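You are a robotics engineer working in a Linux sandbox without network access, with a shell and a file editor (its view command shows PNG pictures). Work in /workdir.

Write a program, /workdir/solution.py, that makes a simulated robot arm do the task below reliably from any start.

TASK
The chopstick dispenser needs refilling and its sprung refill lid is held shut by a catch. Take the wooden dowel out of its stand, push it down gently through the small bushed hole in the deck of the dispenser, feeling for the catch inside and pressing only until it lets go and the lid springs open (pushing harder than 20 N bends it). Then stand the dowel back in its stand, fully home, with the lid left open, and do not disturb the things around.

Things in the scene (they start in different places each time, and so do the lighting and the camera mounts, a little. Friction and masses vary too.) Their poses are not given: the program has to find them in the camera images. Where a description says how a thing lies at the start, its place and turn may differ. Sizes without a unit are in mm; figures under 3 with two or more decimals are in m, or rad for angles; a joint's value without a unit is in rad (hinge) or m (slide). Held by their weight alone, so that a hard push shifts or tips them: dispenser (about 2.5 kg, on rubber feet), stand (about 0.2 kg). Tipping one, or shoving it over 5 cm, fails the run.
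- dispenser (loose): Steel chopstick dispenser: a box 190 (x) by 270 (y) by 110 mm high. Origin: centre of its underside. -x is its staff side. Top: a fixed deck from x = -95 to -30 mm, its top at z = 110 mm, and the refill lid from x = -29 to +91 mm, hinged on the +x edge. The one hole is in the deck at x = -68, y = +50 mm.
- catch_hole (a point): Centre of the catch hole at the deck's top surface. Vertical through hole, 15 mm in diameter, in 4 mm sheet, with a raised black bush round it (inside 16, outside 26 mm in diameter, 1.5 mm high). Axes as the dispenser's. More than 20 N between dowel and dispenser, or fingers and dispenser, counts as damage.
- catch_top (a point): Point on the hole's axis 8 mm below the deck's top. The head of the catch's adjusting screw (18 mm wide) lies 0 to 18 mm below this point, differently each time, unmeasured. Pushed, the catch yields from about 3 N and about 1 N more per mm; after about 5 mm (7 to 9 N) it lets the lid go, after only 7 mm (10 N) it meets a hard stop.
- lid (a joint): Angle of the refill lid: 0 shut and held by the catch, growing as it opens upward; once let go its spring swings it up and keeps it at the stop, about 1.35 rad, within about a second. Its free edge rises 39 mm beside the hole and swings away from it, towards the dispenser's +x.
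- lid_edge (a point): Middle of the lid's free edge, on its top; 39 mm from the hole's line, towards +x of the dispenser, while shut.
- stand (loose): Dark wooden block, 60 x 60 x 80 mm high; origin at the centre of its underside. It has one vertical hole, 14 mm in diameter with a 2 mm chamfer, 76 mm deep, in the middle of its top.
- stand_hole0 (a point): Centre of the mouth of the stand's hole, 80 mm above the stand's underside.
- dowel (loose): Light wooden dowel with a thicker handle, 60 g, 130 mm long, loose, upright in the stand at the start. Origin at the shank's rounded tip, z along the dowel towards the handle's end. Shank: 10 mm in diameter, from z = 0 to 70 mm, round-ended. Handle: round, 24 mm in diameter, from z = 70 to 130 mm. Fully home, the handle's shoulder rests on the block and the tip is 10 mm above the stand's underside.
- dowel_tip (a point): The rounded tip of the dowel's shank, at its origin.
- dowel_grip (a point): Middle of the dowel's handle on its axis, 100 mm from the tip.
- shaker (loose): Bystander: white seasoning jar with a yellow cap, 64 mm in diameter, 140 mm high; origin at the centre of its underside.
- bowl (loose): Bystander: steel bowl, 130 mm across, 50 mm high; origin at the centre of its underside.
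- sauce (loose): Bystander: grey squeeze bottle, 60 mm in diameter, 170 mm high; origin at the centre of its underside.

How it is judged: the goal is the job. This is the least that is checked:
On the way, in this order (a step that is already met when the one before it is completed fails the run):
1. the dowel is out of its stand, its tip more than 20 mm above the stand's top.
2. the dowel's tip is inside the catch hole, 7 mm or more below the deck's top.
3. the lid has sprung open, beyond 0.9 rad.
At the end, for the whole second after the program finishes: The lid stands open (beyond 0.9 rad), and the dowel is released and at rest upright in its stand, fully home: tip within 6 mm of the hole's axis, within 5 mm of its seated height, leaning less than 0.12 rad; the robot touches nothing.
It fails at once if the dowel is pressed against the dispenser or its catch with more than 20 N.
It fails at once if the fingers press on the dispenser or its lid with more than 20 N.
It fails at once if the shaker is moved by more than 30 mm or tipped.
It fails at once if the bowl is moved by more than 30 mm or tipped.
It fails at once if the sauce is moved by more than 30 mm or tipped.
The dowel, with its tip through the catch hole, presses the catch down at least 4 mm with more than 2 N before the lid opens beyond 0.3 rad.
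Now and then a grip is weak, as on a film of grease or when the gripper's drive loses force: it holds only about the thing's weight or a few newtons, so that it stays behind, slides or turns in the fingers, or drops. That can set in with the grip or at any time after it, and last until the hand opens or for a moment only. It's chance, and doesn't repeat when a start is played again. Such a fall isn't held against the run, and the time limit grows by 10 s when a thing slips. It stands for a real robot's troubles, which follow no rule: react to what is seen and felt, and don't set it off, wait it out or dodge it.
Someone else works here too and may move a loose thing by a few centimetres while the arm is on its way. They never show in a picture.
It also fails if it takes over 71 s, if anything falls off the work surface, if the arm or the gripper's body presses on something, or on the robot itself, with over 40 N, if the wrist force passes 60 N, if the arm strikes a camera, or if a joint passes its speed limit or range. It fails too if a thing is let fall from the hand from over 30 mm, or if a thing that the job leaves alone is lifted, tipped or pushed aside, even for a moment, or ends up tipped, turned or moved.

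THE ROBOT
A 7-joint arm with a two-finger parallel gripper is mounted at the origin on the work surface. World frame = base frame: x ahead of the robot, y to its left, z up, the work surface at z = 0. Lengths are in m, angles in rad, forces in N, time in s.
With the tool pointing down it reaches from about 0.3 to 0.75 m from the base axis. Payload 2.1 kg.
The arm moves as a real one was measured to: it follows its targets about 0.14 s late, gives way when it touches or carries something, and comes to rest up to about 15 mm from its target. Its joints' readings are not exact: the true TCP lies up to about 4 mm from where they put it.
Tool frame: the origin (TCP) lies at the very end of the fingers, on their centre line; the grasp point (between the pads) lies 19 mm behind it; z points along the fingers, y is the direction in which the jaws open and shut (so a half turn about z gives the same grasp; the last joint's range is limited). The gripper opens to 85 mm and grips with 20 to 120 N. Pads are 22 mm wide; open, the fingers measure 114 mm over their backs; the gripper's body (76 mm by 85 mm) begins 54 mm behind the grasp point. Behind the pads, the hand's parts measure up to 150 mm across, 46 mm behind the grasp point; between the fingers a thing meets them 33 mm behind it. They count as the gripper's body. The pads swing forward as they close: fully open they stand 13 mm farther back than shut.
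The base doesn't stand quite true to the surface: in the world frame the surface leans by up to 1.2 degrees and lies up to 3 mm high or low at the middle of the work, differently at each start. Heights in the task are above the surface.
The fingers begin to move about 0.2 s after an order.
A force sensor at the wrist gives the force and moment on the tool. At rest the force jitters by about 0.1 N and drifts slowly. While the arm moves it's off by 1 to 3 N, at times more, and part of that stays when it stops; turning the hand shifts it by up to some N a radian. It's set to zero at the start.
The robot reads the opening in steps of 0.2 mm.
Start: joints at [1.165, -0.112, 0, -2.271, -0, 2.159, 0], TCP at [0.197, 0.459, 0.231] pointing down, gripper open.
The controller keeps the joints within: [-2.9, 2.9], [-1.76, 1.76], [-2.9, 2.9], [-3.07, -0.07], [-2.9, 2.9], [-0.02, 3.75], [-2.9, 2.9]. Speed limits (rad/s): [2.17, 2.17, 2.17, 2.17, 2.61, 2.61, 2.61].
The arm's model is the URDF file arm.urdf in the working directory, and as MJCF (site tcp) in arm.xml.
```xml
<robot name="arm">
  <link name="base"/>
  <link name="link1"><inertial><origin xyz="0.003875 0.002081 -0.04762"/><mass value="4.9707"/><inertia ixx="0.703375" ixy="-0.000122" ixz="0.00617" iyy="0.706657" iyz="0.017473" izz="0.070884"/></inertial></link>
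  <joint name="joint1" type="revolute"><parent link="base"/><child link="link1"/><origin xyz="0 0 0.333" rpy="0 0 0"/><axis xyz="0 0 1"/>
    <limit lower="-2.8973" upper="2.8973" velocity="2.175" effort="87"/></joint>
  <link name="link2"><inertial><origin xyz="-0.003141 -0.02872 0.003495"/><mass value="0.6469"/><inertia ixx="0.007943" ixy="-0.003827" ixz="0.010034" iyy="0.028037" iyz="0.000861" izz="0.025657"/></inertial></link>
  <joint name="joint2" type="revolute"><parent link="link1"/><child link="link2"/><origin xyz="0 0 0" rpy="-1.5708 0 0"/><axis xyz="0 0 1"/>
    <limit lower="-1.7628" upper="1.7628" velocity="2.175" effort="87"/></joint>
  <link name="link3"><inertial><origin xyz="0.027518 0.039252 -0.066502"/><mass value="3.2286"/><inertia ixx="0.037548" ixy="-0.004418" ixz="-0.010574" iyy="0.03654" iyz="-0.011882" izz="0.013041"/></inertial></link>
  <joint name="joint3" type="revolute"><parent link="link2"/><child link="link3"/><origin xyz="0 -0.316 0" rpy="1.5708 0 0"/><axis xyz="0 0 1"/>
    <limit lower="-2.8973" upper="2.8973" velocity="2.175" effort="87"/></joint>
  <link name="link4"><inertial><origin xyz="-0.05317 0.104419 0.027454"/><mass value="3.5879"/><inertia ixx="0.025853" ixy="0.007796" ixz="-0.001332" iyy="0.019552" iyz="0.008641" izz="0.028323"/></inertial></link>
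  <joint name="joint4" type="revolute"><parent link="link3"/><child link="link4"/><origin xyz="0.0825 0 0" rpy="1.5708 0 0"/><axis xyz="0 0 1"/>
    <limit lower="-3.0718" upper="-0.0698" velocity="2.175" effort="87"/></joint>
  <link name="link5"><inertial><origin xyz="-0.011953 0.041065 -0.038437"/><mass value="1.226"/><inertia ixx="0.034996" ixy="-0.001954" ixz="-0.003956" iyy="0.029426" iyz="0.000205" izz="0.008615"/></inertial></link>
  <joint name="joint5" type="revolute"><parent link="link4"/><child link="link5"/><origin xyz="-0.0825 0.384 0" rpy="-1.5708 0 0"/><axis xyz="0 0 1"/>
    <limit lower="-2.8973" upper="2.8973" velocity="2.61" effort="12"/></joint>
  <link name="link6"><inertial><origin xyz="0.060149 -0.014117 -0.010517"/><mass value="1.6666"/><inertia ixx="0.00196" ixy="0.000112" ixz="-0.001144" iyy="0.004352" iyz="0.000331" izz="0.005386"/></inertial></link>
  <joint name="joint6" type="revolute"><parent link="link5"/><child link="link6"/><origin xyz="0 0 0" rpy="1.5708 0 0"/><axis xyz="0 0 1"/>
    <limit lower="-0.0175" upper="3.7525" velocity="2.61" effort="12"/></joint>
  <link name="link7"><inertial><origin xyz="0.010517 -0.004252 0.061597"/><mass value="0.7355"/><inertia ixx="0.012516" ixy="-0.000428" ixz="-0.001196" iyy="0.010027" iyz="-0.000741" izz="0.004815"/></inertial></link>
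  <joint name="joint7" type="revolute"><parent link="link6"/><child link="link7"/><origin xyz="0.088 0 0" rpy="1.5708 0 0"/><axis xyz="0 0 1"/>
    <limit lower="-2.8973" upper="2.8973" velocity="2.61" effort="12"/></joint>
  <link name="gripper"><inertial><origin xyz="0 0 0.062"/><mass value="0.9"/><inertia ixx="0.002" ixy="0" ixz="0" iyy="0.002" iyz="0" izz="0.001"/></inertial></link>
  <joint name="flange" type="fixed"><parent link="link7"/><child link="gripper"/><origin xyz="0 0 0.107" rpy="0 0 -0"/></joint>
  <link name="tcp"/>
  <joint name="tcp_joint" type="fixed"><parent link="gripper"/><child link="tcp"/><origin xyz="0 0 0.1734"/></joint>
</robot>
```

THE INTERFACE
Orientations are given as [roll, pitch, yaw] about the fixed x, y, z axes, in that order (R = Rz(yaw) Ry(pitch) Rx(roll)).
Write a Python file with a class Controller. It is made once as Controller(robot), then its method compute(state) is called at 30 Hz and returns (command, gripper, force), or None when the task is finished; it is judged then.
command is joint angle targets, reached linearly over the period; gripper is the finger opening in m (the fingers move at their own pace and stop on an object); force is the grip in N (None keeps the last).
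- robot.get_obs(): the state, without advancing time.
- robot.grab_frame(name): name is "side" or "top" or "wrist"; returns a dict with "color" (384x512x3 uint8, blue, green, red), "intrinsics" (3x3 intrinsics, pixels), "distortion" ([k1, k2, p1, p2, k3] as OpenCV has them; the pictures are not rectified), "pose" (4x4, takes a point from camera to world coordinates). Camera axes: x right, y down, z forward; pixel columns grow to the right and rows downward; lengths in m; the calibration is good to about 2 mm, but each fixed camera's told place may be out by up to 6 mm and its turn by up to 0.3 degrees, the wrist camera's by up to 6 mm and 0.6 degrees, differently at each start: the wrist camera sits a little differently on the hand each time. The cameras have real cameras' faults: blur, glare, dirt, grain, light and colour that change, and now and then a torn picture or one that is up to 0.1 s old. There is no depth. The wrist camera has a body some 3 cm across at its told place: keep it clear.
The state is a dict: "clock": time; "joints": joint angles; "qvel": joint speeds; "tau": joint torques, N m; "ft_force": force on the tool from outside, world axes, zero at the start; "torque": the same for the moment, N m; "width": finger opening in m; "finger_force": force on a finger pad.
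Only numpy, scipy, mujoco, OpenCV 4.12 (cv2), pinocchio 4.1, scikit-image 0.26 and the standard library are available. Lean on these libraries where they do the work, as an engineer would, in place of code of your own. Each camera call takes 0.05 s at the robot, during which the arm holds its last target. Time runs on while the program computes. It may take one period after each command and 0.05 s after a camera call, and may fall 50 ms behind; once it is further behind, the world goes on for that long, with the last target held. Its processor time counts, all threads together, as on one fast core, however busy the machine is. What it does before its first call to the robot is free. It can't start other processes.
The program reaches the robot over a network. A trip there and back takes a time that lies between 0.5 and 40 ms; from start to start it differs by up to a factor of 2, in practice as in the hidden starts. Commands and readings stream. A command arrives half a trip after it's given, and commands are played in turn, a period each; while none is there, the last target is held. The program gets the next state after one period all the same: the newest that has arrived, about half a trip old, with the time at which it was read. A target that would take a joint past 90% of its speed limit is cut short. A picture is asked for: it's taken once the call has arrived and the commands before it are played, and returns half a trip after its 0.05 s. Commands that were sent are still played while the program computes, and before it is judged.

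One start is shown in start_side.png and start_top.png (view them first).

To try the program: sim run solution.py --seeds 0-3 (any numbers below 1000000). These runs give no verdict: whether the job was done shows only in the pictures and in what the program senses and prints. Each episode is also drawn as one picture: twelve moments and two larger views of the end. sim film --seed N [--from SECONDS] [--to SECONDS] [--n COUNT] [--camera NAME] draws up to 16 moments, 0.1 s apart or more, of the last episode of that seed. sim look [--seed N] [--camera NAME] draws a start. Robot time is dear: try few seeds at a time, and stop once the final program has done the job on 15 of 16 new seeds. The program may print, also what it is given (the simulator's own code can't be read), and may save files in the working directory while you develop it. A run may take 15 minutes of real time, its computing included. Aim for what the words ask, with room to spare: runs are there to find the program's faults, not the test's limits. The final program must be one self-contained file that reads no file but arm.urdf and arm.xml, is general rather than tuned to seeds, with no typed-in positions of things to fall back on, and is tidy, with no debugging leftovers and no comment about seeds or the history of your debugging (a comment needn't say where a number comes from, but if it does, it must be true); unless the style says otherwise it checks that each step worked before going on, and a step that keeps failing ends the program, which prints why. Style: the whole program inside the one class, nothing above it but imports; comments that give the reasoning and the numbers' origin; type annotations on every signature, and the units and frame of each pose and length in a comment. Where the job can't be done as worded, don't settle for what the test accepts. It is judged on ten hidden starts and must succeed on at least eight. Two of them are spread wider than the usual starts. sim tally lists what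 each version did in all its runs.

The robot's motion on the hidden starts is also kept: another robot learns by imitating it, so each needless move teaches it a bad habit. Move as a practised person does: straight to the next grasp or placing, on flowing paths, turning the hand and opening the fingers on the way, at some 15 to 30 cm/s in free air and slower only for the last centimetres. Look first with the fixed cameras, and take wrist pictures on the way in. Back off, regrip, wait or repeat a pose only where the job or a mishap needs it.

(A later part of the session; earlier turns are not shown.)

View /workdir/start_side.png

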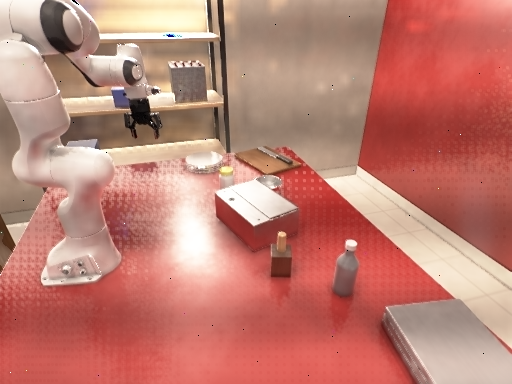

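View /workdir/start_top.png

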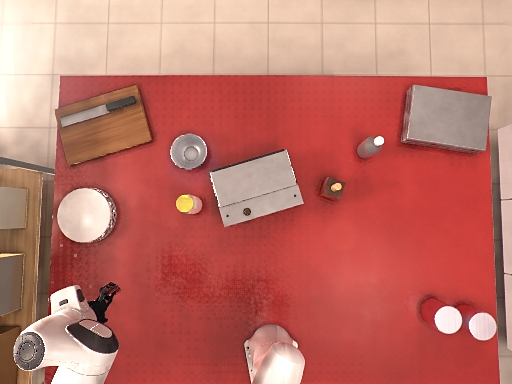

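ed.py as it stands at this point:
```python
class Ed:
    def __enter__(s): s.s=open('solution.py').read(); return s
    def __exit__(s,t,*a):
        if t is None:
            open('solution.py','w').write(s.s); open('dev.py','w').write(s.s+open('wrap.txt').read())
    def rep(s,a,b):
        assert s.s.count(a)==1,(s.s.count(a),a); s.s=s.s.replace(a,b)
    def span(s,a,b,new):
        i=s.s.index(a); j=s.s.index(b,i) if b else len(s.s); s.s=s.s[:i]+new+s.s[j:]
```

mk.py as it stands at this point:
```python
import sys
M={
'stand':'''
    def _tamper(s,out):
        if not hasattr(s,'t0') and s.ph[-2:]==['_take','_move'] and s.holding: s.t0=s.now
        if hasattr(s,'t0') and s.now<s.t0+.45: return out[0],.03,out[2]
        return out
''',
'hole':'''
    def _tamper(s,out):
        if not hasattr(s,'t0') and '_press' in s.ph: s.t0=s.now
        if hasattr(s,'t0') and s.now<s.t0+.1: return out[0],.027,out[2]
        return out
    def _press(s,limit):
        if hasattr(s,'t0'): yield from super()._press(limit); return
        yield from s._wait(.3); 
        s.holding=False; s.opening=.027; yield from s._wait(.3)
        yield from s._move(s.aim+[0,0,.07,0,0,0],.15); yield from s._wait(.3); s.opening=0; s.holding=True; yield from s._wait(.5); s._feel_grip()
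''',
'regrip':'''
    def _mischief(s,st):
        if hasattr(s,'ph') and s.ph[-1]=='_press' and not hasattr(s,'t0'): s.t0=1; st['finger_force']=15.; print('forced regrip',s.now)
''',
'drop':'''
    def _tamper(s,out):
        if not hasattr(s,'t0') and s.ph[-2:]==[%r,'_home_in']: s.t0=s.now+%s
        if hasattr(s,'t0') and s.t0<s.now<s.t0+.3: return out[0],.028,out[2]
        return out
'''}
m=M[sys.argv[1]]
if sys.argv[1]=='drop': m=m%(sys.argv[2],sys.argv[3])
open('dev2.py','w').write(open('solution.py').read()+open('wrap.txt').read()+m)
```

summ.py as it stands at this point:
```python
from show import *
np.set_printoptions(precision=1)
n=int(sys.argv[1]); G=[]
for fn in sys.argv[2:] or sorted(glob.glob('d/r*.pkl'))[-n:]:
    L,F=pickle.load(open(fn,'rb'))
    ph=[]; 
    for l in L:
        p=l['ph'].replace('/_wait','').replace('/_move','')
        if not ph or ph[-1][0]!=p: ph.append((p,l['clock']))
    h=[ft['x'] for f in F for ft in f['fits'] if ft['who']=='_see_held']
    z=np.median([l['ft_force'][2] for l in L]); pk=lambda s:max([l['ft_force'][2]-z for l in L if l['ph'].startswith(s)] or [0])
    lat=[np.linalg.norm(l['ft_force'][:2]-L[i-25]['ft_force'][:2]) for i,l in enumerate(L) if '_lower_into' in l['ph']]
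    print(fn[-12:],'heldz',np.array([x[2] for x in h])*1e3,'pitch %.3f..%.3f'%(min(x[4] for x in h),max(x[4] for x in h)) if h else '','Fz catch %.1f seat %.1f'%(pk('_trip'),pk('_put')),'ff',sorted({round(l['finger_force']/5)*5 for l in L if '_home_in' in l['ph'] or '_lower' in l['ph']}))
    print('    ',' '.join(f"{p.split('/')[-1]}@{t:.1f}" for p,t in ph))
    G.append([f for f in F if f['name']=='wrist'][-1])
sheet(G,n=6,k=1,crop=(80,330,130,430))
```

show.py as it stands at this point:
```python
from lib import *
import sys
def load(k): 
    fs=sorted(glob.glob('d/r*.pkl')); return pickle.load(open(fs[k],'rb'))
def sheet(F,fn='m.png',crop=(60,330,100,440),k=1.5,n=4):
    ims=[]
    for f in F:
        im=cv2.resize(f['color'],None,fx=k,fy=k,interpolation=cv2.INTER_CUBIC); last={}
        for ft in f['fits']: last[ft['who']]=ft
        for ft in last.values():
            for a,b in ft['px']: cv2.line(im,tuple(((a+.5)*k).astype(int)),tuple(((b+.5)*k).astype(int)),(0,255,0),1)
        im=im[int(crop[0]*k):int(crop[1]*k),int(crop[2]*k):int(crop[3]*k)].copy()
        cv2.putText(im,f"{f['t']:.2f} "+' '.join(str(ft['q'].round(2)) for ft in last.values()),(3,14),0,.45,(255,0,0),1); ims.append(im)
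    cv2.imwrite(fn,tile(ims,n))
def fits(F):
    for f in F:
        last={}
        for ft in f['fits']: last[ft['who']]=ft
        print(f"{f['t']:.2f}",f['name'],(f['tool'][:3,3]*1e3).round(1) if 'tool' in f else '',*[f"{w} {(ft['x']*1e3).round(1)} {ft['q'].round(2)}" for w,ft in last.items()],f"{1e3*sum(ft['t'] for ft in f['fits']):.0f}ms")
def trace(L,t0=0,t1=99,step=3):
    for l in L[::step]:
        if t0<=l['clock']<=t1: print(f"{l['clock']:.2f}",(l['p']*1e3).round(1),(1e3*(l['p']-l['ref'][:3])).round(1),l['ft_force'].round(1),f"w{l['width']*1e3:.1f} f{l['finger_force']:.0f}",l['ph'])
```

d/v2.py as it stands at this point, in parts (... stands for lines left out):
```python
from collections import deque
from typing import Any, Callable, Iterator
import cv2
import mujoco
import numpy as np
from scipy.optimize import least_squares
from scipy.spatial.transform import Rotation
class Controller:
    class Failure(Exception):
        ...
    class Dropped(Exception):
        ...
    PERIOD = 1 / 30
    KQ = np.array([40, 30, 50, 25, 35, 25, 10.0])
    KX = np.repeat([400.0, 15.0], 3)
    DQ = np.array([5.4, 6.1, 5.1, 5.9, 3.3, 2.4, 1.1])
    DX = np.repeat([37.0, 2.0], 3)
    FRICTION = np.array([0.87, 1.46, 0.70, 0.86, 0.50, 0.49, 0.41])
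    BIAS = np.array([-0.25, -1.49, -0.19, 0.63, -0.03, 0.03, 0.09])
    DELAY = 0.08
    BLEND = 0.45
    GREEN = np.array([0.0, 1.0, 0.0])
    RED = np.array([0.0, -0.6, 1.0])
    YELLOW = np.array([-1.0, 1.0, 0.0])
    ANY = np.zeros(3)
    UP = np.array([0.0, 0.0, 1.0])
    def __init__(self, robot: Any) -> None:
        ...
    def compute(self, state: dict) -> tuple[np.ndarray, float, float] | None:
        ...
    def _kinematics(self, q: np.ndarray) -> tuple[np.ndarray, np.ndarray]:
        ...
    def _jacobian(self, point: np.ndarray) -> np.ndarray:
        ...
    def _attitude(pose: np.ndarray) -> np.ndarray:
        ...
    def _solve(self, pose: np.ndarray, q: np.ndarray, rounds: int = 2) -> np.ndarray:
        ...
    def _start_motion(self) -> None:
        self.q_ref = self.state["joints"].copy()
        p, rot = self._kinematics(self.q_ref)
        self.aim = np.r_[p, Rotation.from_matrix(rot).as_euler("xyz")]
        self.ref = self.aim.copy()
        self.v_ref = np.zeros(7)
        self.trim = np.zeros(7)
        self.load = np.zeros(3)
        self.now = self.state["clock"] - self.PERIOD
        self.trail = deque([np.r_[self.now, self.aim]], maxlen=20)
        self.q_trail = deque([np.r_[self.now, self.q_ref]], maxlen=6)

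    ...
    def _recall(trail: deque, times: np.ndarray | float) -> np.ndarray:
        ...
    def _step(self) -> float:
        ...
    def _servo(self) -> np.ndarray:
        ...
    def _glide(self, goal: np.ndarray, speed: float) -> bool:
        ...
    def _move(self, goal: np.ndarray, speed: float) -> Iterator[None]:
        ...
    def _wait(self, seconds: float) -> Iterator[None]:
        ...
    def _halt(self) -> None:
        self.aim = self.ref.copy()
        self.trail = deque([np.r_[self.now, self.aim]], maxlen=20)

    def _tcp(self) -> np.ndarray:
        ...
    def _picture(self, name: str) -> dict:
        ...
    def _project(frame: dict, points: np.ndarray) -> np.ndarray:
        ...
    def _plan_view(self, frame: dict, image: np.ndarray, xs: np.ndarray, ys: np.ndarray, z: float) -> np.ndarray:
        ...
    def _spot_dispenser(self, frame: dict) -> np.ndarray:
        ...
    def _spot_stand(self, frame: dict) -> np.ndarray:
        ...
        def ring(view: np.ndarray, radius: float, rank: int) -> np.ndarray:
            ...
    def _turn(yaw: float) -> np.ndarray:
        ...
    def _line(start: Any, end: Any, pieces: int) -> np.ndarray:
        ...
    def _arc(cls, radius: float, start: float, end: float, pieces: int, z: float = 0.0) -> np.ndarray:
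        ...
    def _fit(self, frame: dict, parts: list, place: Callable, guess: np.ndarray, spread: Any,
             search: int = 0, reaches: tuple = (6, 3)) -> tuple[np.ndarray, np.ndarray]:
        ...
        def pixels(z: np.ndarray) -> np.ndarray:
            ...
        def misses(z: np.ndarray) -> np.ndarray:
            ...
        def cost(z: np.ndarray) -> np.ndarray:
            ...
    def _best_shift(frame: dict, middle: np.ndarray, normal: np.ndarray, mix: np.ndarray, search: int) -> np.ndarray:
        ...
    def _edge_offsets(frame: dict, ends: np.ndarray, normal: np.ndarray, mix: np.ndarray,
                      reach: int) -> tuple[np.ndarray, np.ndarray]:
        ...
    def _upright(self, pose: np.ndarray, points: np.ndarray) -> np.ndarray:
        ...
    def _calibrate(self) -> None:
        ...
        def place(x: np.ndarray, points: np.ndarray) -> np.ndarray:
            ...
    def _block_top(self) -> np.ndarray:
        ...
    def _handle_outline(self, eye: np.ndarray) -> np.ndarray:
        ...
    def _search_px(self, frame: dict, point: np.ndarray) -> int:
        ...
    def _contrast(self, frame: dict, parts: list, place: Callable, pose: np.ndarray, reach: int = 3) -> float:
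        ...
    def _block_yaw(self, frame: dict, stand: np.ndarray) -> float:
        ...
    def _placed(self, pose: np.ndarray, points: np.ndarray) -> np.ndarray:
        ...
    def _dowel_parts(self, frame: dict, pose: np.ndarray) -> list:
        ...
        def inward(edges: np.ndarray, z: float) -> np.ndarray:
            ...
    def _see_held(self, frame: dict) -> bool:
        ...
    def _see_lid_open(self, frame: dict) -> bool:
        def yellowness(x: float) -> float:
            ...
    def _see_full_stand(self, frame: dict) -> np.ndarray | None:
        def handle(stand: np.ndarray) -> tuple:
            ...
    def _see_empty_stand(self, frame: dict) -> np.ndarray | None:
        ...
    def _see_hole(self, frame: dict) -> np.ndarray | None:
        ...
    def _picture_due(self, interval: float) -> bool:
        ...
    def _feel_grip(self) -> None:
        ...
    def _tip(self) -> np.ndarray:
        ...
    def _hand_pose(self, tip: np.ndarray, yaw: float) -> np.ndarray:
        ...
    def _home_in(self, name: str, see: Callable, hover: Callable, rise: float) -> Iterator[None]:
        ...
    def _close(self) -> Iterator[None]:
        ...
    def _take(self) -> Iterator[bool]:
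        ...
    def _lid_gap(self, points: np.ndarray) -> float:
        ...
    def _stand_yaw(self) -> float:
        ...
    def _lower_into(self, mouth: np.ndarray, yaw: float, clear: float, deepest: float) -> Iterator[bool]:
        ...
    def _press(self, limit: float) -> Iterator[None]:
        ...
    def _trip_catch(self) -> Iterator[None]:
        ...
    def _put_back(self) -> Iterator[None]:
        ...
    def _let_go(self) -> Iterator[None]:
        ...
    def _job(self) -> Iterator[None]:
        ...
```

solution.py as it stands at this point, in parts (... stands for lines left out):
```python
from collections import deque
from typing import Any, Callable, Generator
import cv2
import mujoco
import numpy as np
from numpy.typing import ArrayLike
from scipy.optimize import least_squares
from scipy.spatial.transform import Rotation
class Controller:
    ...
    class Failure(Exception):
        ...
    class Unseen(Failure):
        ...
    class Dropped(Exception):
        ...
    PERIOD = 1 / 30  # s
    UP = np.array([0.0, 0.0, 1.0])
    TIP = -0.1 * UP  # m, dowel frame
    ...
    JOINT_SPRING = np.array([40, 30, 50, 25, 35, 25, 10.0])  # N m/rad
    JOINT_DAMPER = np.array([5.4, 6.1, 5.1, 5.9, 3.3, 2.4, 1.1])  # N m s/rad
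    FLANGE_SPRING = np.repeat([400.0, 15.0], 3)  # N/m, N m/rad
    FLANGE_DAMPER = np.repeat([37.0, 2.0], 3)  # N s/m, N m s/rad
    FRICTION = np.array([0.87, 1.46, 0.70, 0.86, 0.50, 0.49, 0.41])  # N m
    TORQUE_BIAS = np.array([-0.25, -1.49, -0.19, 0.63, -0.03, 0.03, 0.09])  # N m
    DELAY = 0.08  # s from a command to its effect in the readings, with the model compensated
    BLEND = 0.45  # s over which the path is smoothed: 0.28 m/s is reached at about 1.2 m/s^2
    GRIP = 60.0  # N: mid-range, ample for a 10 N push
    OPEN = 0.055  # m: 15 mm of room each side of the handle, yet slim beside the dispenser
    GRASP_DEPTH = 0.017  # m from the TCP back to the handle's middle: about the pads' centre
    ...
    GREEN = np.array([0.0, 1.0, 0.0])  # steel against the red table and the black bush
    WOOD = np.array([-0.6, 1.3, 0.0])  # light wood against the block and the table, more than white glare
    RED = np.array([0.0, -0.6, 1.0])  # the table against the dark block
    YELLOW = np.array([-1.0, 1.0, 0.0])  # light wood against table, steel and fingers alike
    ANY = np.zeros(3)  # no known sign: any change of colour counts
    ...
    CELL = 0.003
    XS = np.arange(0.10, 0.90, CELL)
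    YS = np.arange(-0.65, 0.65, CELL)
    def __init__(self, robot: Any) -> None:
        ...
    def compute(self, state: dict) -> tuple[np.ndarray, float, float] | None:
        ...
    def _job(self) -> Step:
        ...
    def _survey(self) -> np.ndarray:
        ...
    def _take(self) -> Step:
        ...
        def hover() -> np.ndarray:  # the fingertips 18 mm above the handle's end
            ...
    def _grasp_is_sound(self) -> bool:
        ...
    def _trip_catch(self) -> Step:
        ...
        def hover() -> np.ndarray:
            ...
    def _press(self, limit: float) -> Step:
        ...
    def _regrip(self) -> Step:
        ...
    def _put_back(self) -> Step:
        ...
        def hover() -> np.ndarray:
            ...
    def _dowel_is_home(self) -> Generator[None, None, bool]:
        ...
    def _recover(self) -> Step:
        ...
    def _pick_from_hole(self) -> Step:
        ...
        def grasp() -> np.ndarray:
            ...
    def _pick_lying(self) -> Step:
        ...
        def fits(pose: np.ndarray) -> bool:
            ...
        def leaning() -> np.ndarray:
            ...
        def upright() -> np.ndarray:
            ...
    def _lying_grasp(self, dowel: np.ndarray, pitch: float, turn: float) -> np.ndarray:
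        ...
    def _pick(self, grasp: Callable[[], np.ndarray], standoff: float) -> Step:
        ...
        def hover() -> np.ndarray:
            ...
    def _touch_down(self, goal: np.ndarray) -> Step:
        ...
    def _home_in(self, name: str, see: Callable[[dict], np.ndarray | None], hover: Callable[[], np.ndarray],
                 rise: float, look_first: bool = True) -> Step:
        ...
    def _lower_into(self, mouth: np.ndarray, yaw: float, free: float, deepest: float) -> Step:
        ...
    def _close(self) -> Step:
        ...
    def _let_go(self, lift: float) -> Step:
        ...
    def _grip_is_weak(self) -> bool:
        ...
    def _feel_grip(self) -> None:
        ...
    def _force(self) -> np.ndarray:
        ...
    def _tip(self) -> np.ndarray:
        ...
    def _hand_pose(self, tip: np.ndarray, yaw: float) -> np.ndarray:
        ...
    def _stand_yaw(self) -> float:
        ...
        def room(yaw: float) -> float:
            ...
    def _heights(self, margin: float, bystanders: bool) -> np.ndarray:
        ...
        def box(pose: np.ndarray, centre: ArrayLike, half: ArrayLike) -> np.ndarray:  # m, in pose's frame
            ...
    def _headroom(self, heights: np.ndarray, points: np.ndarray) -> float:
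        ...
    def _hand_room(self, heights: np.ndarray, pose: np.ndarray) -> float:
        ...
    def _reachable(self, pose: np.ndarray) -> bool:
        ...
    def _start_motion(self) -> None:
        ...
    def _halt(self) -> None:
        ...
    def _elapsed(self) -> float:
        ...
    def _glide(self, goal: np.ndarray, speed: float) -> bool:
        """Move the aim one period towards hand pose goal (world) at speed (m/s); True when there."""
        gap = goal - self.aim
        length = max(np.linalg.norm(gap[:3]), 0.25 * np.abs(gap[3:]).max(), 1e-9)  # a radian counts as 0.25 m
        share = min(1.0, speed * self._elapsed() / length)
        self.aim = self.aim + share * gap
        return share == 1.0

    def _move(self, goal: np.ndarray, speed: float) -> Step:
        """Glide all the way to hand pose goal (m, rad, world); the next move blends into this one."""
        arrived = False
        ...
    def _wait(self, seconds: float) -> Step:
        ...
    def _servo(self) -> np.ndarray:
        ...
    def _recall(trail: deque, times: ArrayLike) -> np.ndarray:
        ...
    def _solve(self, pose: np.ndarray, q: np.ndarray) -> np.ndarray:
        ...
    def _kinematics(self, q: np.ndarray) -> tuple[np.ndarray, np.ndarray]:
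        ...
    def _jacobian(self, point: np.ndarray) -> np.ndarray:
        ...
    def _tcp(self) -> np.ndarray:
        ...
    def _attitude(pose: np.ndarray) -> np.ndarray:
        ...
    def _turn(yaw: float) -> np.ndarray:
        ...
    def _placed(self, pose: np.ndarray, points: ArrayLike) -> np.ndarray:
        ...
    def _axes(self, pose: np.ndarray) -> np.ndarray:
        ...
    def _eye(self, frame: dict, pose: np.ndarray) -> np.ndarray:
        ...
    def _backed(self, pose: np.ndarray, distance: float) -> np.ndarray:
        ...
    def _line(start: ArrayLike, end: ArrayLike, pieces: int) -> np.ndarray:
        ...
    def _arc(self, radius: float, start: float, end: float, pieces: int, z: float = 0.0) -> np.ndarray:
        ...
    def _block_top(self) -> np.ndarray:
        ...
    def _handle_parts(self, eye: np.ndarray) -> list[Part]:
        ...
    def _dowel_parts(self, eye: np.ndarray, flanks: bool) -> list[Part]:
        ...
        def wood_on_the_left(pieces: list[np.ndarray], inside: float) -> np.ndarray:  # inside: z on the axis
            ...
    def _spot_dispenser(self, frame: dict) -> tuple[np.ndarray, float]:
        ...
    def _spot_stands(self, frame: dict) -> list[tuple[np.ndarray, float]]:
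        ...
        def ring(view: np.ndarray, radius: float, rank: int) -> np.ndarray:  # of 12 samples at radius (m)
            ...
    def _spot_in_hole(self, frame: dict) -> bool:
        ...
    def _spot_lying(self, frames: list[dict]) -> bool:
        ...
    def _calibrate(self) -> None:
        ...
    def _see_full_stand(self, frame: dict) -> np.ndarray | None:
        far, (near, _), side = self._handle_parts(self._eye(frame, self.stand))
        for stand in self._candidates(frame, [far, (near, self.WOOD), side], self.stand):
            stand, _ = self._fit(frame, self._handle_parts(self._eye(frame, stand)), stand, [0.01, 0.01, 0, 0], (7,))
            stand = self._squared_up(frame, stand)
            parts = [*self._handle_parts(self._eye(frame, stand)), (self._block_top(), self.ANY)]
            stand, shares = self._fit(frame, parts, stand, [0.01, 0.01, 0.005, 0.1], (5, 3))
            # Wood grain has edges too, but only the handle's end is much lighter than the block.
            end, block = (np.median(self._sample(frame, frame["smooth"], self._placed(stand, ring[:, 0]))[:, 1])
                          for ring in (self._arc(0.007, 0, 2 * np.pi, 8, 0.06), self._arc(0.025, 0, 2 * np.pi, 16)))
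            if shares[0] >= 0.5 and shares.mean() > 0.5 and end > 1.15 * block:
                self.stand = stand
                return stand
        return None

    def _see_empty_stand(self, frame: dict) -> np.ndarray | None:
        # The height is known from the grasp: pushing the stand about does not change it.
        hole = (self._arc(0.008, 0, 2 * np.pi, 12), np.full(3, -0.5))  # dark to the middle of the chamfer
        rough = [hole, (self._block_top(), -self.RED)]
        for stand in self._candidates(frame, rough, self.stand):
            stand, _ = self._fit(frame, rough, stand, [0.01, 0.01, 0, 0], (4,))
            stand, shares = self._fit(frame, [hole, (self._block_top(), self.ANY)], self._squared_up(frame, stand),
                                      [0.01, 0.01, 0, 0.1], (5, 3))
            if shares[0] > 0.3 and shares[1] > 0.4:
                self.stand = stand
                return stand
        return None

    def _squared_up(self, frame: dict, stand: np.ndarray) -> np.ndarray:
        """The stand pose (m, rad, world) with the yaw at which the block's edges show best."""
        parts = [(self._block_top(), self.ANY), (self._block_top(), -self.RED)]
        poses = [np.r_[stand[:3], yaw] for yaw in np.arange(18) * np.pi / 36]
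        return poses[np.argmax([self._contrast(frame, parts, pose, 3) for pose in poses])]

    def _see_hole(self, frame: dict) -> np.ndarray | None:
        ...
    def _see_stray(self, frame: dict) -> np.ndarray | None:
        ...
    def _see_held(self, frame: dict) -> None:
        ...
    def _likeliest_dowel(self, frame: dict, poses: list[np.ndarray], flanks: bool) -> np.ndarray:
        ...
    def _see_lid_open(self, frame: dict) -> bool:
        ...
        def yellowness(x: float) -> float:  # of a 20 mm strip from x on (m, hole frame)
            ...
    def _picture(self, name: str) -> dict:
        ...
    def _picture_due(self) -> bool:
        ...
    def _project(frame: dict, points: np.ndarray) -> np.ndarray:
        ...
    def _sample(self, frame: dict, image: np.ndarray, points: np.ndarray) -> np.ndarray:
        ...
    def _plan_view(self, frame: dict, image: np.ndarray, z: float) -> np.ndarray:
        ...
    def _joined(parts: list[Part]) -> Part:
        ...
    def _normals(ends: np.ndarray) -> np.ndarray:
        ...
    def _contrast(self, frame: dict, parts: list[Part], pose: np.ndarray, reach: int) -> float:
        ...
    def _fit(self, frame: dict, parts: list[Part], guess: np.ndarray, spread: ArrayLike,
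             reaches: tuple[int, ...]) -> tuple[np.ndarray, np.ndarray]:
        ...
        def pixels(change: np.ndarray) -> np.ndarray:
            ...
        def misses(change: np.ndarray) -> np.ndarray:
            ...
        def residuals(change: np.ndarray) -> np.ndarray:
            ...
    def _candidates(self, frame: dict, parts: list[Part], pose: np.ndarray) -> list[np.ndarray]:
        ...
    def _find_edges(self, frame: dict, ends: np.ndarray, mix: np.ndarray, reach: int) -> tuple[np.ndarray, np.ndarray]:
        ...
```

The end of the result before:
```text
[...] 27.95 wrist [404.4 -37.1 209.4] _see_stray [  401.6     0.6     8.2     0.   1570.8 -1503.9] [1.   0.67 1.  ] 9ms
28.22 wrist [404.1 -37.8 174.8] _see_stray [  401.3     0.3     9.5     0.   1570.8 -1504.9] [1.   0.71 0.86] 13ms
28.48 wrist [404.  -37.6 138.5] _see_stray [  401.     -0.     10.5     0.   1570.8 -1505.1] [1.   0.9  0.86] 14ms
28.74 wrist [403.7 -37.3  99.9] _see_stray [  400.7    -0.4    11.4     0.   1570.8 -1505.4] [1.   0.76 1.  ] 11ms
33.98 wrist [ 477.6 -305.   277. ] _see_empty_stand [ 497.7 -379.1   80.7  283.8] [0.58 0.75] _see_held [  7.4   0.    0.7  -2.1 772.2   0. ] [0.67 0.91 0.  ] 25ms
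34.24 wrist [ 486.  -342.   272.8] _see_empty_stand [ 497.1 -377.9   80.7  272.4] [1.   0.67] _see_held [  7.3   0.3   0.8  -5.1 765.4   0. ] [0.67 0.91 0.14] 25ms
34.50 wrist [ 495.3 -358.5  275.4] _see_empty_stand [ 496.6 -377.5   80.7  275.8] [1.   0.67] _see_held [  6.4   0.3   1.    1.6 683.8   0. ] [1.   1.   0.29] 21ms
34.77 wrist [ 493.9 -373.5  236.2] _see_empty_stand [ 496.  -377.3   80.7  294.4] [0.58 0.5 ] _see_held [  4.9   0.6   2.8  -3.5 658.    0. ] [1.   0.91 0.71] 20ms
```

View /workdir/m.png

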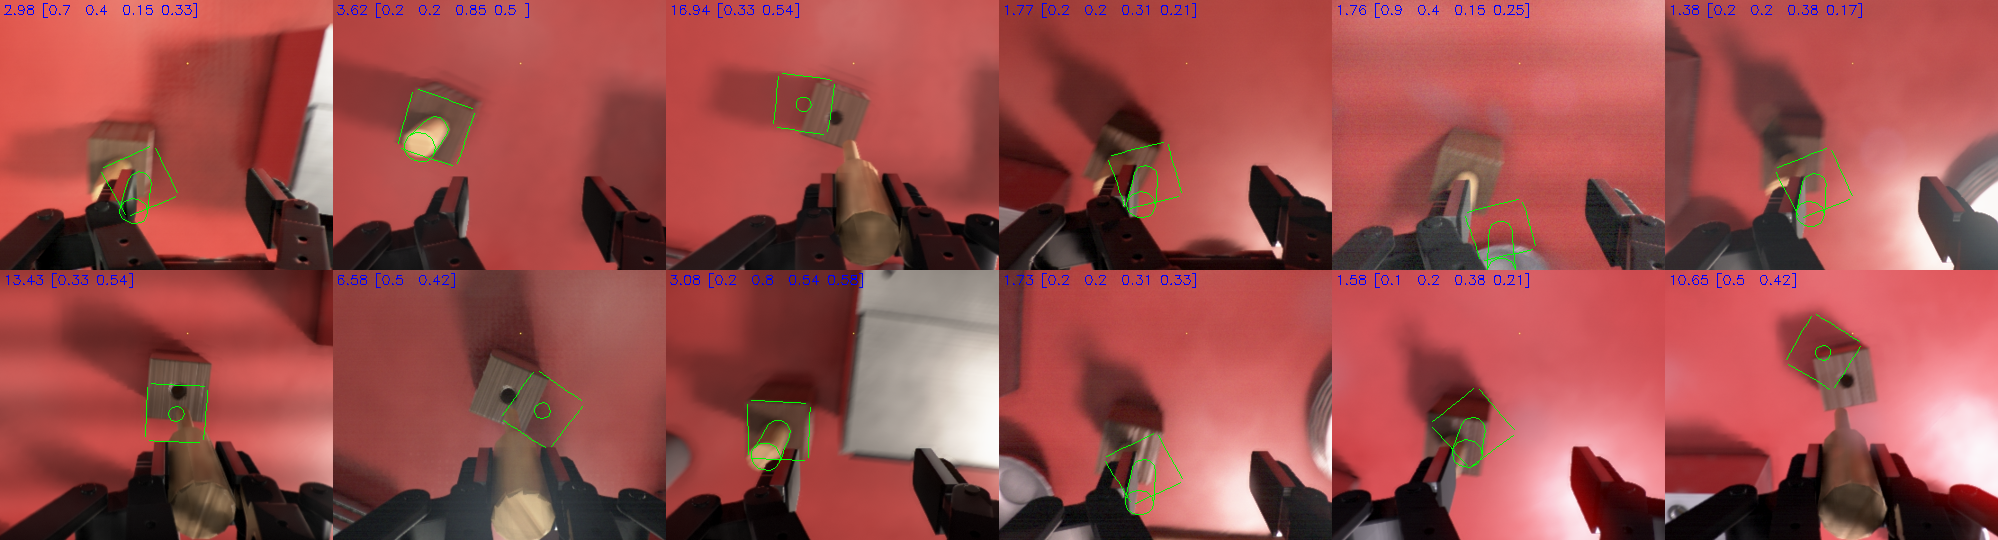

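```bash
cd /workdir; python - <<'E'
from ed import *
with Ed() as e:
    e.span("            end, block = (np.median(","                self.stand = stand\n                return stand\n        return None\n\n    def _see_empty",'''            end, block = self._ring(frame, stand, 0.007, 0.06), self._ring(frame, stand, 0.025, 0.0)
            if shares[0] >= 0.5 and shares.mean() > 0.5 and np.median(end) > 1.15 * np.median(block):
''')
    e.span("        for stand in self._candidates(frame, rough","    def _squared_up(",'''        best, fix = 0.9, None  # the least sum of the two shares that counts
        for stand in self._candidates(frame, rough, self.stand):
            stand, _ = self._fit(frame, rough, stand, [0.01, 0.01, 0, 0], (4,))
            stand, shares = self._fit(frame, [hole, (self._block_top(), self.ANY)], self._squared_up(frame, stand),
                                      [0.01, 0.01, 0, 0.1], (5, 3))
            # The tip may hide most of the hole, but what shows of it is darker than the wood.
            inside, block = self._ring(frame, stand, 0.005, 0.0), self._ring(frame, stand, 0.016, 0.0)
            if shares.sum() > best and shares.min() > 0.3 and np.percentile(inside, 25) < 0.85 * np.median(block):
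                best, fix = shares.sum(), stand
                self.stand = stand
            if best > 1.4:
                break
        return fix

    def _ring(self, frame: dict, stand: np.ndarray, radius: float, z: float) -> np.ndarray:
        """Green values on a circle (radius and z in m, stand frame) about a stand pose (m, rad, world)."""
        points = self._placed(stand, self._arc(radius, 0, 2 * np.pi, 16, z)[:, 0])
        return self._sample(frame, frame["smooth"], points)[:, 1]

''')
    e.rep('''        share = min(1.0, speed * self._elapsed() / length)
''','''        share = min(1.0, speed * self._elapsed() / length)
        # A leaning hand nears the wrist's singular pose, where joints 5 and 7 would race: no joint
        # is asked for more than 1.1 rad/s, half the lowest limit.
        self.q_aim = self._solve(self.aim, self.q_aim)
        swing = np.abs(self._solve(self.aim + share * gap, self.q_aim) - self.q_aim).max()
        share *= min(1.0, 1.1 * self._elapsed() / (swing + 1e-9))
''')
    e.rep("        self.trail = deque([np.r_[self.now, self.aim]]","        self.q_aim = self.q_ref  # rad\n        self.trail = deque([np.r_[self.now, self.aim]]")
E
python b4.py | head -12
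for s in 123 14; do sim run dev.py --seeds $s | grep -v '^1 run'; done;  python mk.py stand; sim run dev2.py --seeds 17| grep -v '^1 run'; python mk.py hole; sim run dev2.py --seeds 4| grep -v '^1 run';python mk.py drop _trip_catch 0.7; sim run dev2.py --seeds 18| grep -v '^1 run'; python summ.py 5
```

```text
('_see_empty_stand', 'moved', 'ok') 58
('_see_empty_stand', True) 58
('_see_full_stand', 'moved', 'miss') 1
('_see_full_stand', 'moved', 'ok') 92
('_see_full_stand', False) 8
('_see_full_stand', True) 93
('_see_hole', 'moved', 'ok') 55
('_see_hole', True) 55
[24.97 35.39 66.67]
[[-2.76  3.5  -0.76 -0.83 -0.56 -1.74 -2.3  -2.59  1.87  1.33 -0.03  3.13 -2.85 -1.55  5.   -1.79]
 [-3.31 -2.22 -3.8  -0.14  2.43  4.64 -0.88 -0.17 -1.38 -0.18  1.04 -2.4  -0.81 -3.99  0.35 -2.57]
 [ 1.68  1.18 -1.09  3.34 -3.18 -0.33  4.85  2.35  1.51  2.21  4.93 -2.85  3.48 -2.02  4.64  1.15]
seed 123: ran (19.06 s, 0.11 s of it while the program computed)
  peaks (forces smoothed over 0.04 s; joint_speed as a share of its limit): {'wrist_N': 6.79, 'joint_speed': 0.49}; upsets: ['dispenser was moved 18 mm at 1.8 s']
  printed:
    lid 10.41 True
    Done: the lid is open and the dowel is back in its stand.
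    d/r1799215945807316141.pkl
seed 123 drawn, picture: /workdir/pics/film_38_123.png
seed 14: ran (16.91 s, 0.17 s of it while the program computed)
  peaks (forces smoothed over 0.04 s; joint_speed as a share of its limit): {'wrist_N': 7.17, 'joint_speed': 0.54}
  printed:
    lid 9.2 True
    Done: the lid is open and the dowel is back in its stand.
    d/r1799215968366690217.pkl
seed 14 drawn, picture: /workdir/pics/film_39_14.png
seed 17: ran (18.47 s, 0.25 s of it while the program computed)
  peaks (forces smoothed over 0.04 s; joint_speed as a share of its limit): {'wrist_N': 7.02, 'joint_speed': 0.49}
  printed:
    The dowel slipped out of the fingers at 3.9 s.
    lid 11.3 True
    Done: the lid is open and the dowel is back in its stand.
    d/r1799215992702982116.pkl
seed 17 drawn, picture: /workdir/pics/film_40_17.png
seed 4: ran (29.31 s, 0.34 s of it while the program computed)
  peaks (forces smoothed over 0.04 s; joint_speed as a share of its limit): {'wrist_N': 6.88, 'joint_speed': 0.57}
  printed:
    The dowel slipped out of the fingers at 11.2 s.
    lid 21.84 True
    Done: the lid is open and the dowel is back in its stand.
    d/r1799216028489624513.pkl
seed 4 drawn, picture: /workdir/pics/film_41_4.png
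seed 18: ran (49.17 s, 0.97 s of it while the program computed)
  peaks (forces smoothed over 0.04 s; joint_speed as a share of its limit): {'wrist_N': 10.77, 'joint_speed': 0.71}; upsets: ['dispenser was moved 35 mm at 9.7 s']
  printed:
    The dowel slipped out of the fingers at 5.5 s.
    lid 41.96 True
    Done: the lid is open and the dowel is back in its stand.
    d/r1799216088263341680.pkl
seed 18 drawn, picture: /workdir/pics/film_42_18.png
07316141.pkl heldz [15.2 15.3 15.5 15.5 14.  15.3 15.3 15.3 15.3 15.2] pitch 0.021..0.054 Fz catch 7.6 seat 17.4 ff [0, 60]
     _home_in@0.2 _take@3.9 _close@4.5 _take@5.0 _home_in@5.8 _lower_into@7.5 _press@9.4 _trip_catch@10.2 _home_in@10.7 _lower_into@14.1 _let_go@16.5 _dowel_is_home@17.2
66690217.pkl heldz [19.2 19.7 19.3 19.8 19.8 19.7 19.4 19.6 19.5] pitch 0.003..0.010 Fz catch 7.7 seat 4.7 ff [0, 60]
     _home_in@0.2 _take@2.5 _close@3.2 _take@3.6 _home_in@4.5 _lower_into@6.2 _press@8.2 _trip_catch@9.0 _home_in@9.5 _lower_into@12.2 _let_go@14.4 _dowel_is_home@15.1
02982116.pkl heldz [21.8 -3.3 15.4 15.7 15.7 15.  15.3 15.5 15.5] pitch -0.005..0.074 Fz catch 7.7 seat 8.2 ff [0, 60]
     _home_in@0.2 _take@2.1 _close@2.7 _take@3.2 _recover@4.1 _dowel_is_home@4.1 _home_in@4.7 _take@5.2 _close@5.9 _take@6.3 _home_in@7.2 _lower_into@9.0 _press@10.3 _trip_catch@11.1 _home_in@11.5 _lower_into@13.6 _let_go@15.9 _dowel_is_home@16.6
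89624513.pkl heldz [13.6 13.6 13.7 13.  16.5 16.3 16.1 16.  15.9 16.4 17.2 16.8 16.  16.1 16.2] pitch 0.007..0.025 Fz catch 8.1 seat 6.3 ff [0, 60]
     _home_in@0.2 _take@3.7 _close@4.4 _take@4.9 _home_in@5.7 _lower_into@7.7 _press@9.3 _recover@11.2 _home_in@12.5 _pick@14.1 _touch_down@14.5 _close@16.1 _pick_from_hole@16.6 _home_in@17.1 _lower_into@19.0 _press@20.8 _trip_catch@21.6 _home_in@22.1 _lower_into@24.2 _let_go@26.7 _dowel_is_home@27.4
63341680.pkl heldz [19.1 21.7 15.5 17.8  7.7  1.5  2.5  1.9  2.3  2.5 15.6 15.6 15.7 15.8 15.9 15.9 15.6] pitch -0.005..0.772 Fz catch 8.1 seat 5.1 ff [0, 60]
     _home_in@0.2 _take@2.1 _close@2.8 _take@3.2 _home_in@4.2 _recover@5.5 _home_in@6.9 _pick@9.8 _touch_down@10.2 _close@11.7 _pick_lying@12.2 _touch_down@16.8 _let_go@18.6 _home_in@19.6 _pick@22.6 _touch_down@22.9 _close@24.5 _pick_lying@25.0 _home_in@25.7 _lower_into@29.0 _let_go@31.1 _home_in@31.8 _take@35.1 _close@35.9 _take@36.3 _home_in@37.2 _lower_into@39.0 _press@41.0 _trip_catch@41.7 _home_in@42.3 _lower_into@44.2 _let_go@46.5 _dowel_is_home@47.2
```

```bash
cd /workdir; python -c "
from show import *
L,F=pickle.load(open('d/r1799215813687108356.pkl','rb')); fits([f for f in F if 6<f['t']<10]); print(L[-1]['clock'])
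L,F=load(-1); trace(L,9.5,10,3)
L,F=load(-4); t=np.array([l['clock'] for l in L]); p=np.array([l['p'] for l in L]); v=np.linalg.norm(np.gradient(p,t,axis=0),axis=1); print((v[::4]*100).round().astype(int))"; sim tally | tail -12
```

View /workdir/pics/film_38_123.png

View /workdir/pics/film_42_18.png

```text
6.20 wrist [ 496.1 -376.3  196.2] _see_held [-0.4  0.4 16.6 -1.4 13.8  0. ] [1.   0.82 0.71] 8ms
7.69 wrist [544.8 -61.1 268.6] _see_hole [ 560.2   17.1  115.9 -104.3] [0.6 1. ] _see_held [-0.1  0.4 16.4 -0.6 10.1  0. ] [0.67 0.64 0.71] 25ms
7.96 wrist [554.5   0.2 271.2] _see_hole [ 560.9   17.6  113.1 -102.8] [1. 1.] _see_held [-0.1  0.4 16.5 -1.4 10.5  0. ] [0.75 0.64 0.57] 19ms
8.22 wrist [560.8  13.6 252.7] _see_hole [ 561.2   17.6  111.6 -102.9] [0.9 1. ] _see_held [-0.1  0.3 16.3 -1.1 13.4  0. ] [0.92 0.82 0.57] 18ms
51.8333
9.60 [507.4 179.5 125.7] [-0.1  0.5 11.2] [ 3.  -1.4  0.1] w54.9 f0 _recover/_pick_lying/_pick/_home_in
9.70 [507.4 179.4 111.8] [-0.1  0.4 11.3] [ 4.4 -1.9 -0.1] w54.9 f0 _recover/_pick_lying/_pick/_home_in
9.87 [507.7 179.1  87.7] [ 0.2  0.3 10.6] [ 3.8 -1.2  0.1] w54.9 f0 _recover/_pick_lying/_pick/_move
9.97 [507.9 179.1  75. ] [ 0.4  0.2 11.4] [ 4.9 -0.9  0.8] w54.9 f0 _recover/_pick_lying/_pick/_move
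[ 0  1 14 29 29 26 27 28 28 28 28 16  7 10 16 14 15 15 11 11  7  0  0  1  0  7 20 23 20 16 18 17 27 31 28 27 27 26 24  9 16 13  6  1  2  3  3  3  2  2  2  2  3
  3  3  2  0  0  1  1  1  2  2  8 11 12 16 22 23 17 26 30 28 27 27 28 20 11 12 15 12 13 14 15 12  3  0  2  3  4  3  3  7 10  9  8  5  2  2  0  0  0  2 13 21 17
  4  2]
version 4, dev.py: 2 runs, on seeds 1-2; peak wrist force 10 N, highest fall 0 mm, largest shift of a thing to be left alone 0 mm
version 5, dev2.py: 3 runs, on seeds 2-4; peak wrist force 8 N, highest fall 0 mm, largest shift of a thing to be left alone 0 mm
version 6, dev.py: 8 runs, on seeds 5-12; peak wrist force 7 N, highest fall 1 mm, largest shift of a thing to be left alone 0 mm
version 7, dev.py: 3 runs, on seeds 1,13,123; peak wrist force 8 N, highest fall 0 mm, largest shift of a thing to be left alone 0 mm
version 8, dev2.py: 1 runs, on seeds 14; peak wrist force 2 N, highest fall 0 mm, largest shift of a thing to be left alone 0 mm
version 9, dev2.py: 1 runs, on seeds 15; peak wrist force 7 N, highest fall 0 mm, largest shift of a thing to be left alone 0 mm
version 10, dev2.py: 1 runs, on seeds 16; peak wrist force 17 N, highest fall 237 mm, largest shift of a thing to be left alone 0 mm
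version 11, dev.py: 2 runs, on seeds 14,123; peak wrist force 7 N, highest fall 0 mm, largest shift of a thing to be left alone 0 mm
version 12, dev2.py: 1 runs, on seeds 17; peak wrist force 7 N, highest fall 0 mm, largest shift of a thing to be left alone 0 mm
version 13, dev2.py: 1 runs, on seeds 4; peak wrist force 7 N, highest fall 0 mm, largest shift of a thing to be left alone 0 mm
version 14, dev2.py: 1 runs, on seeds 18; peak wrist force 11 N, highest fall 160 mm, largest shift of a thing to be left alone 0 mm
The program as it stands hasn't run.
```

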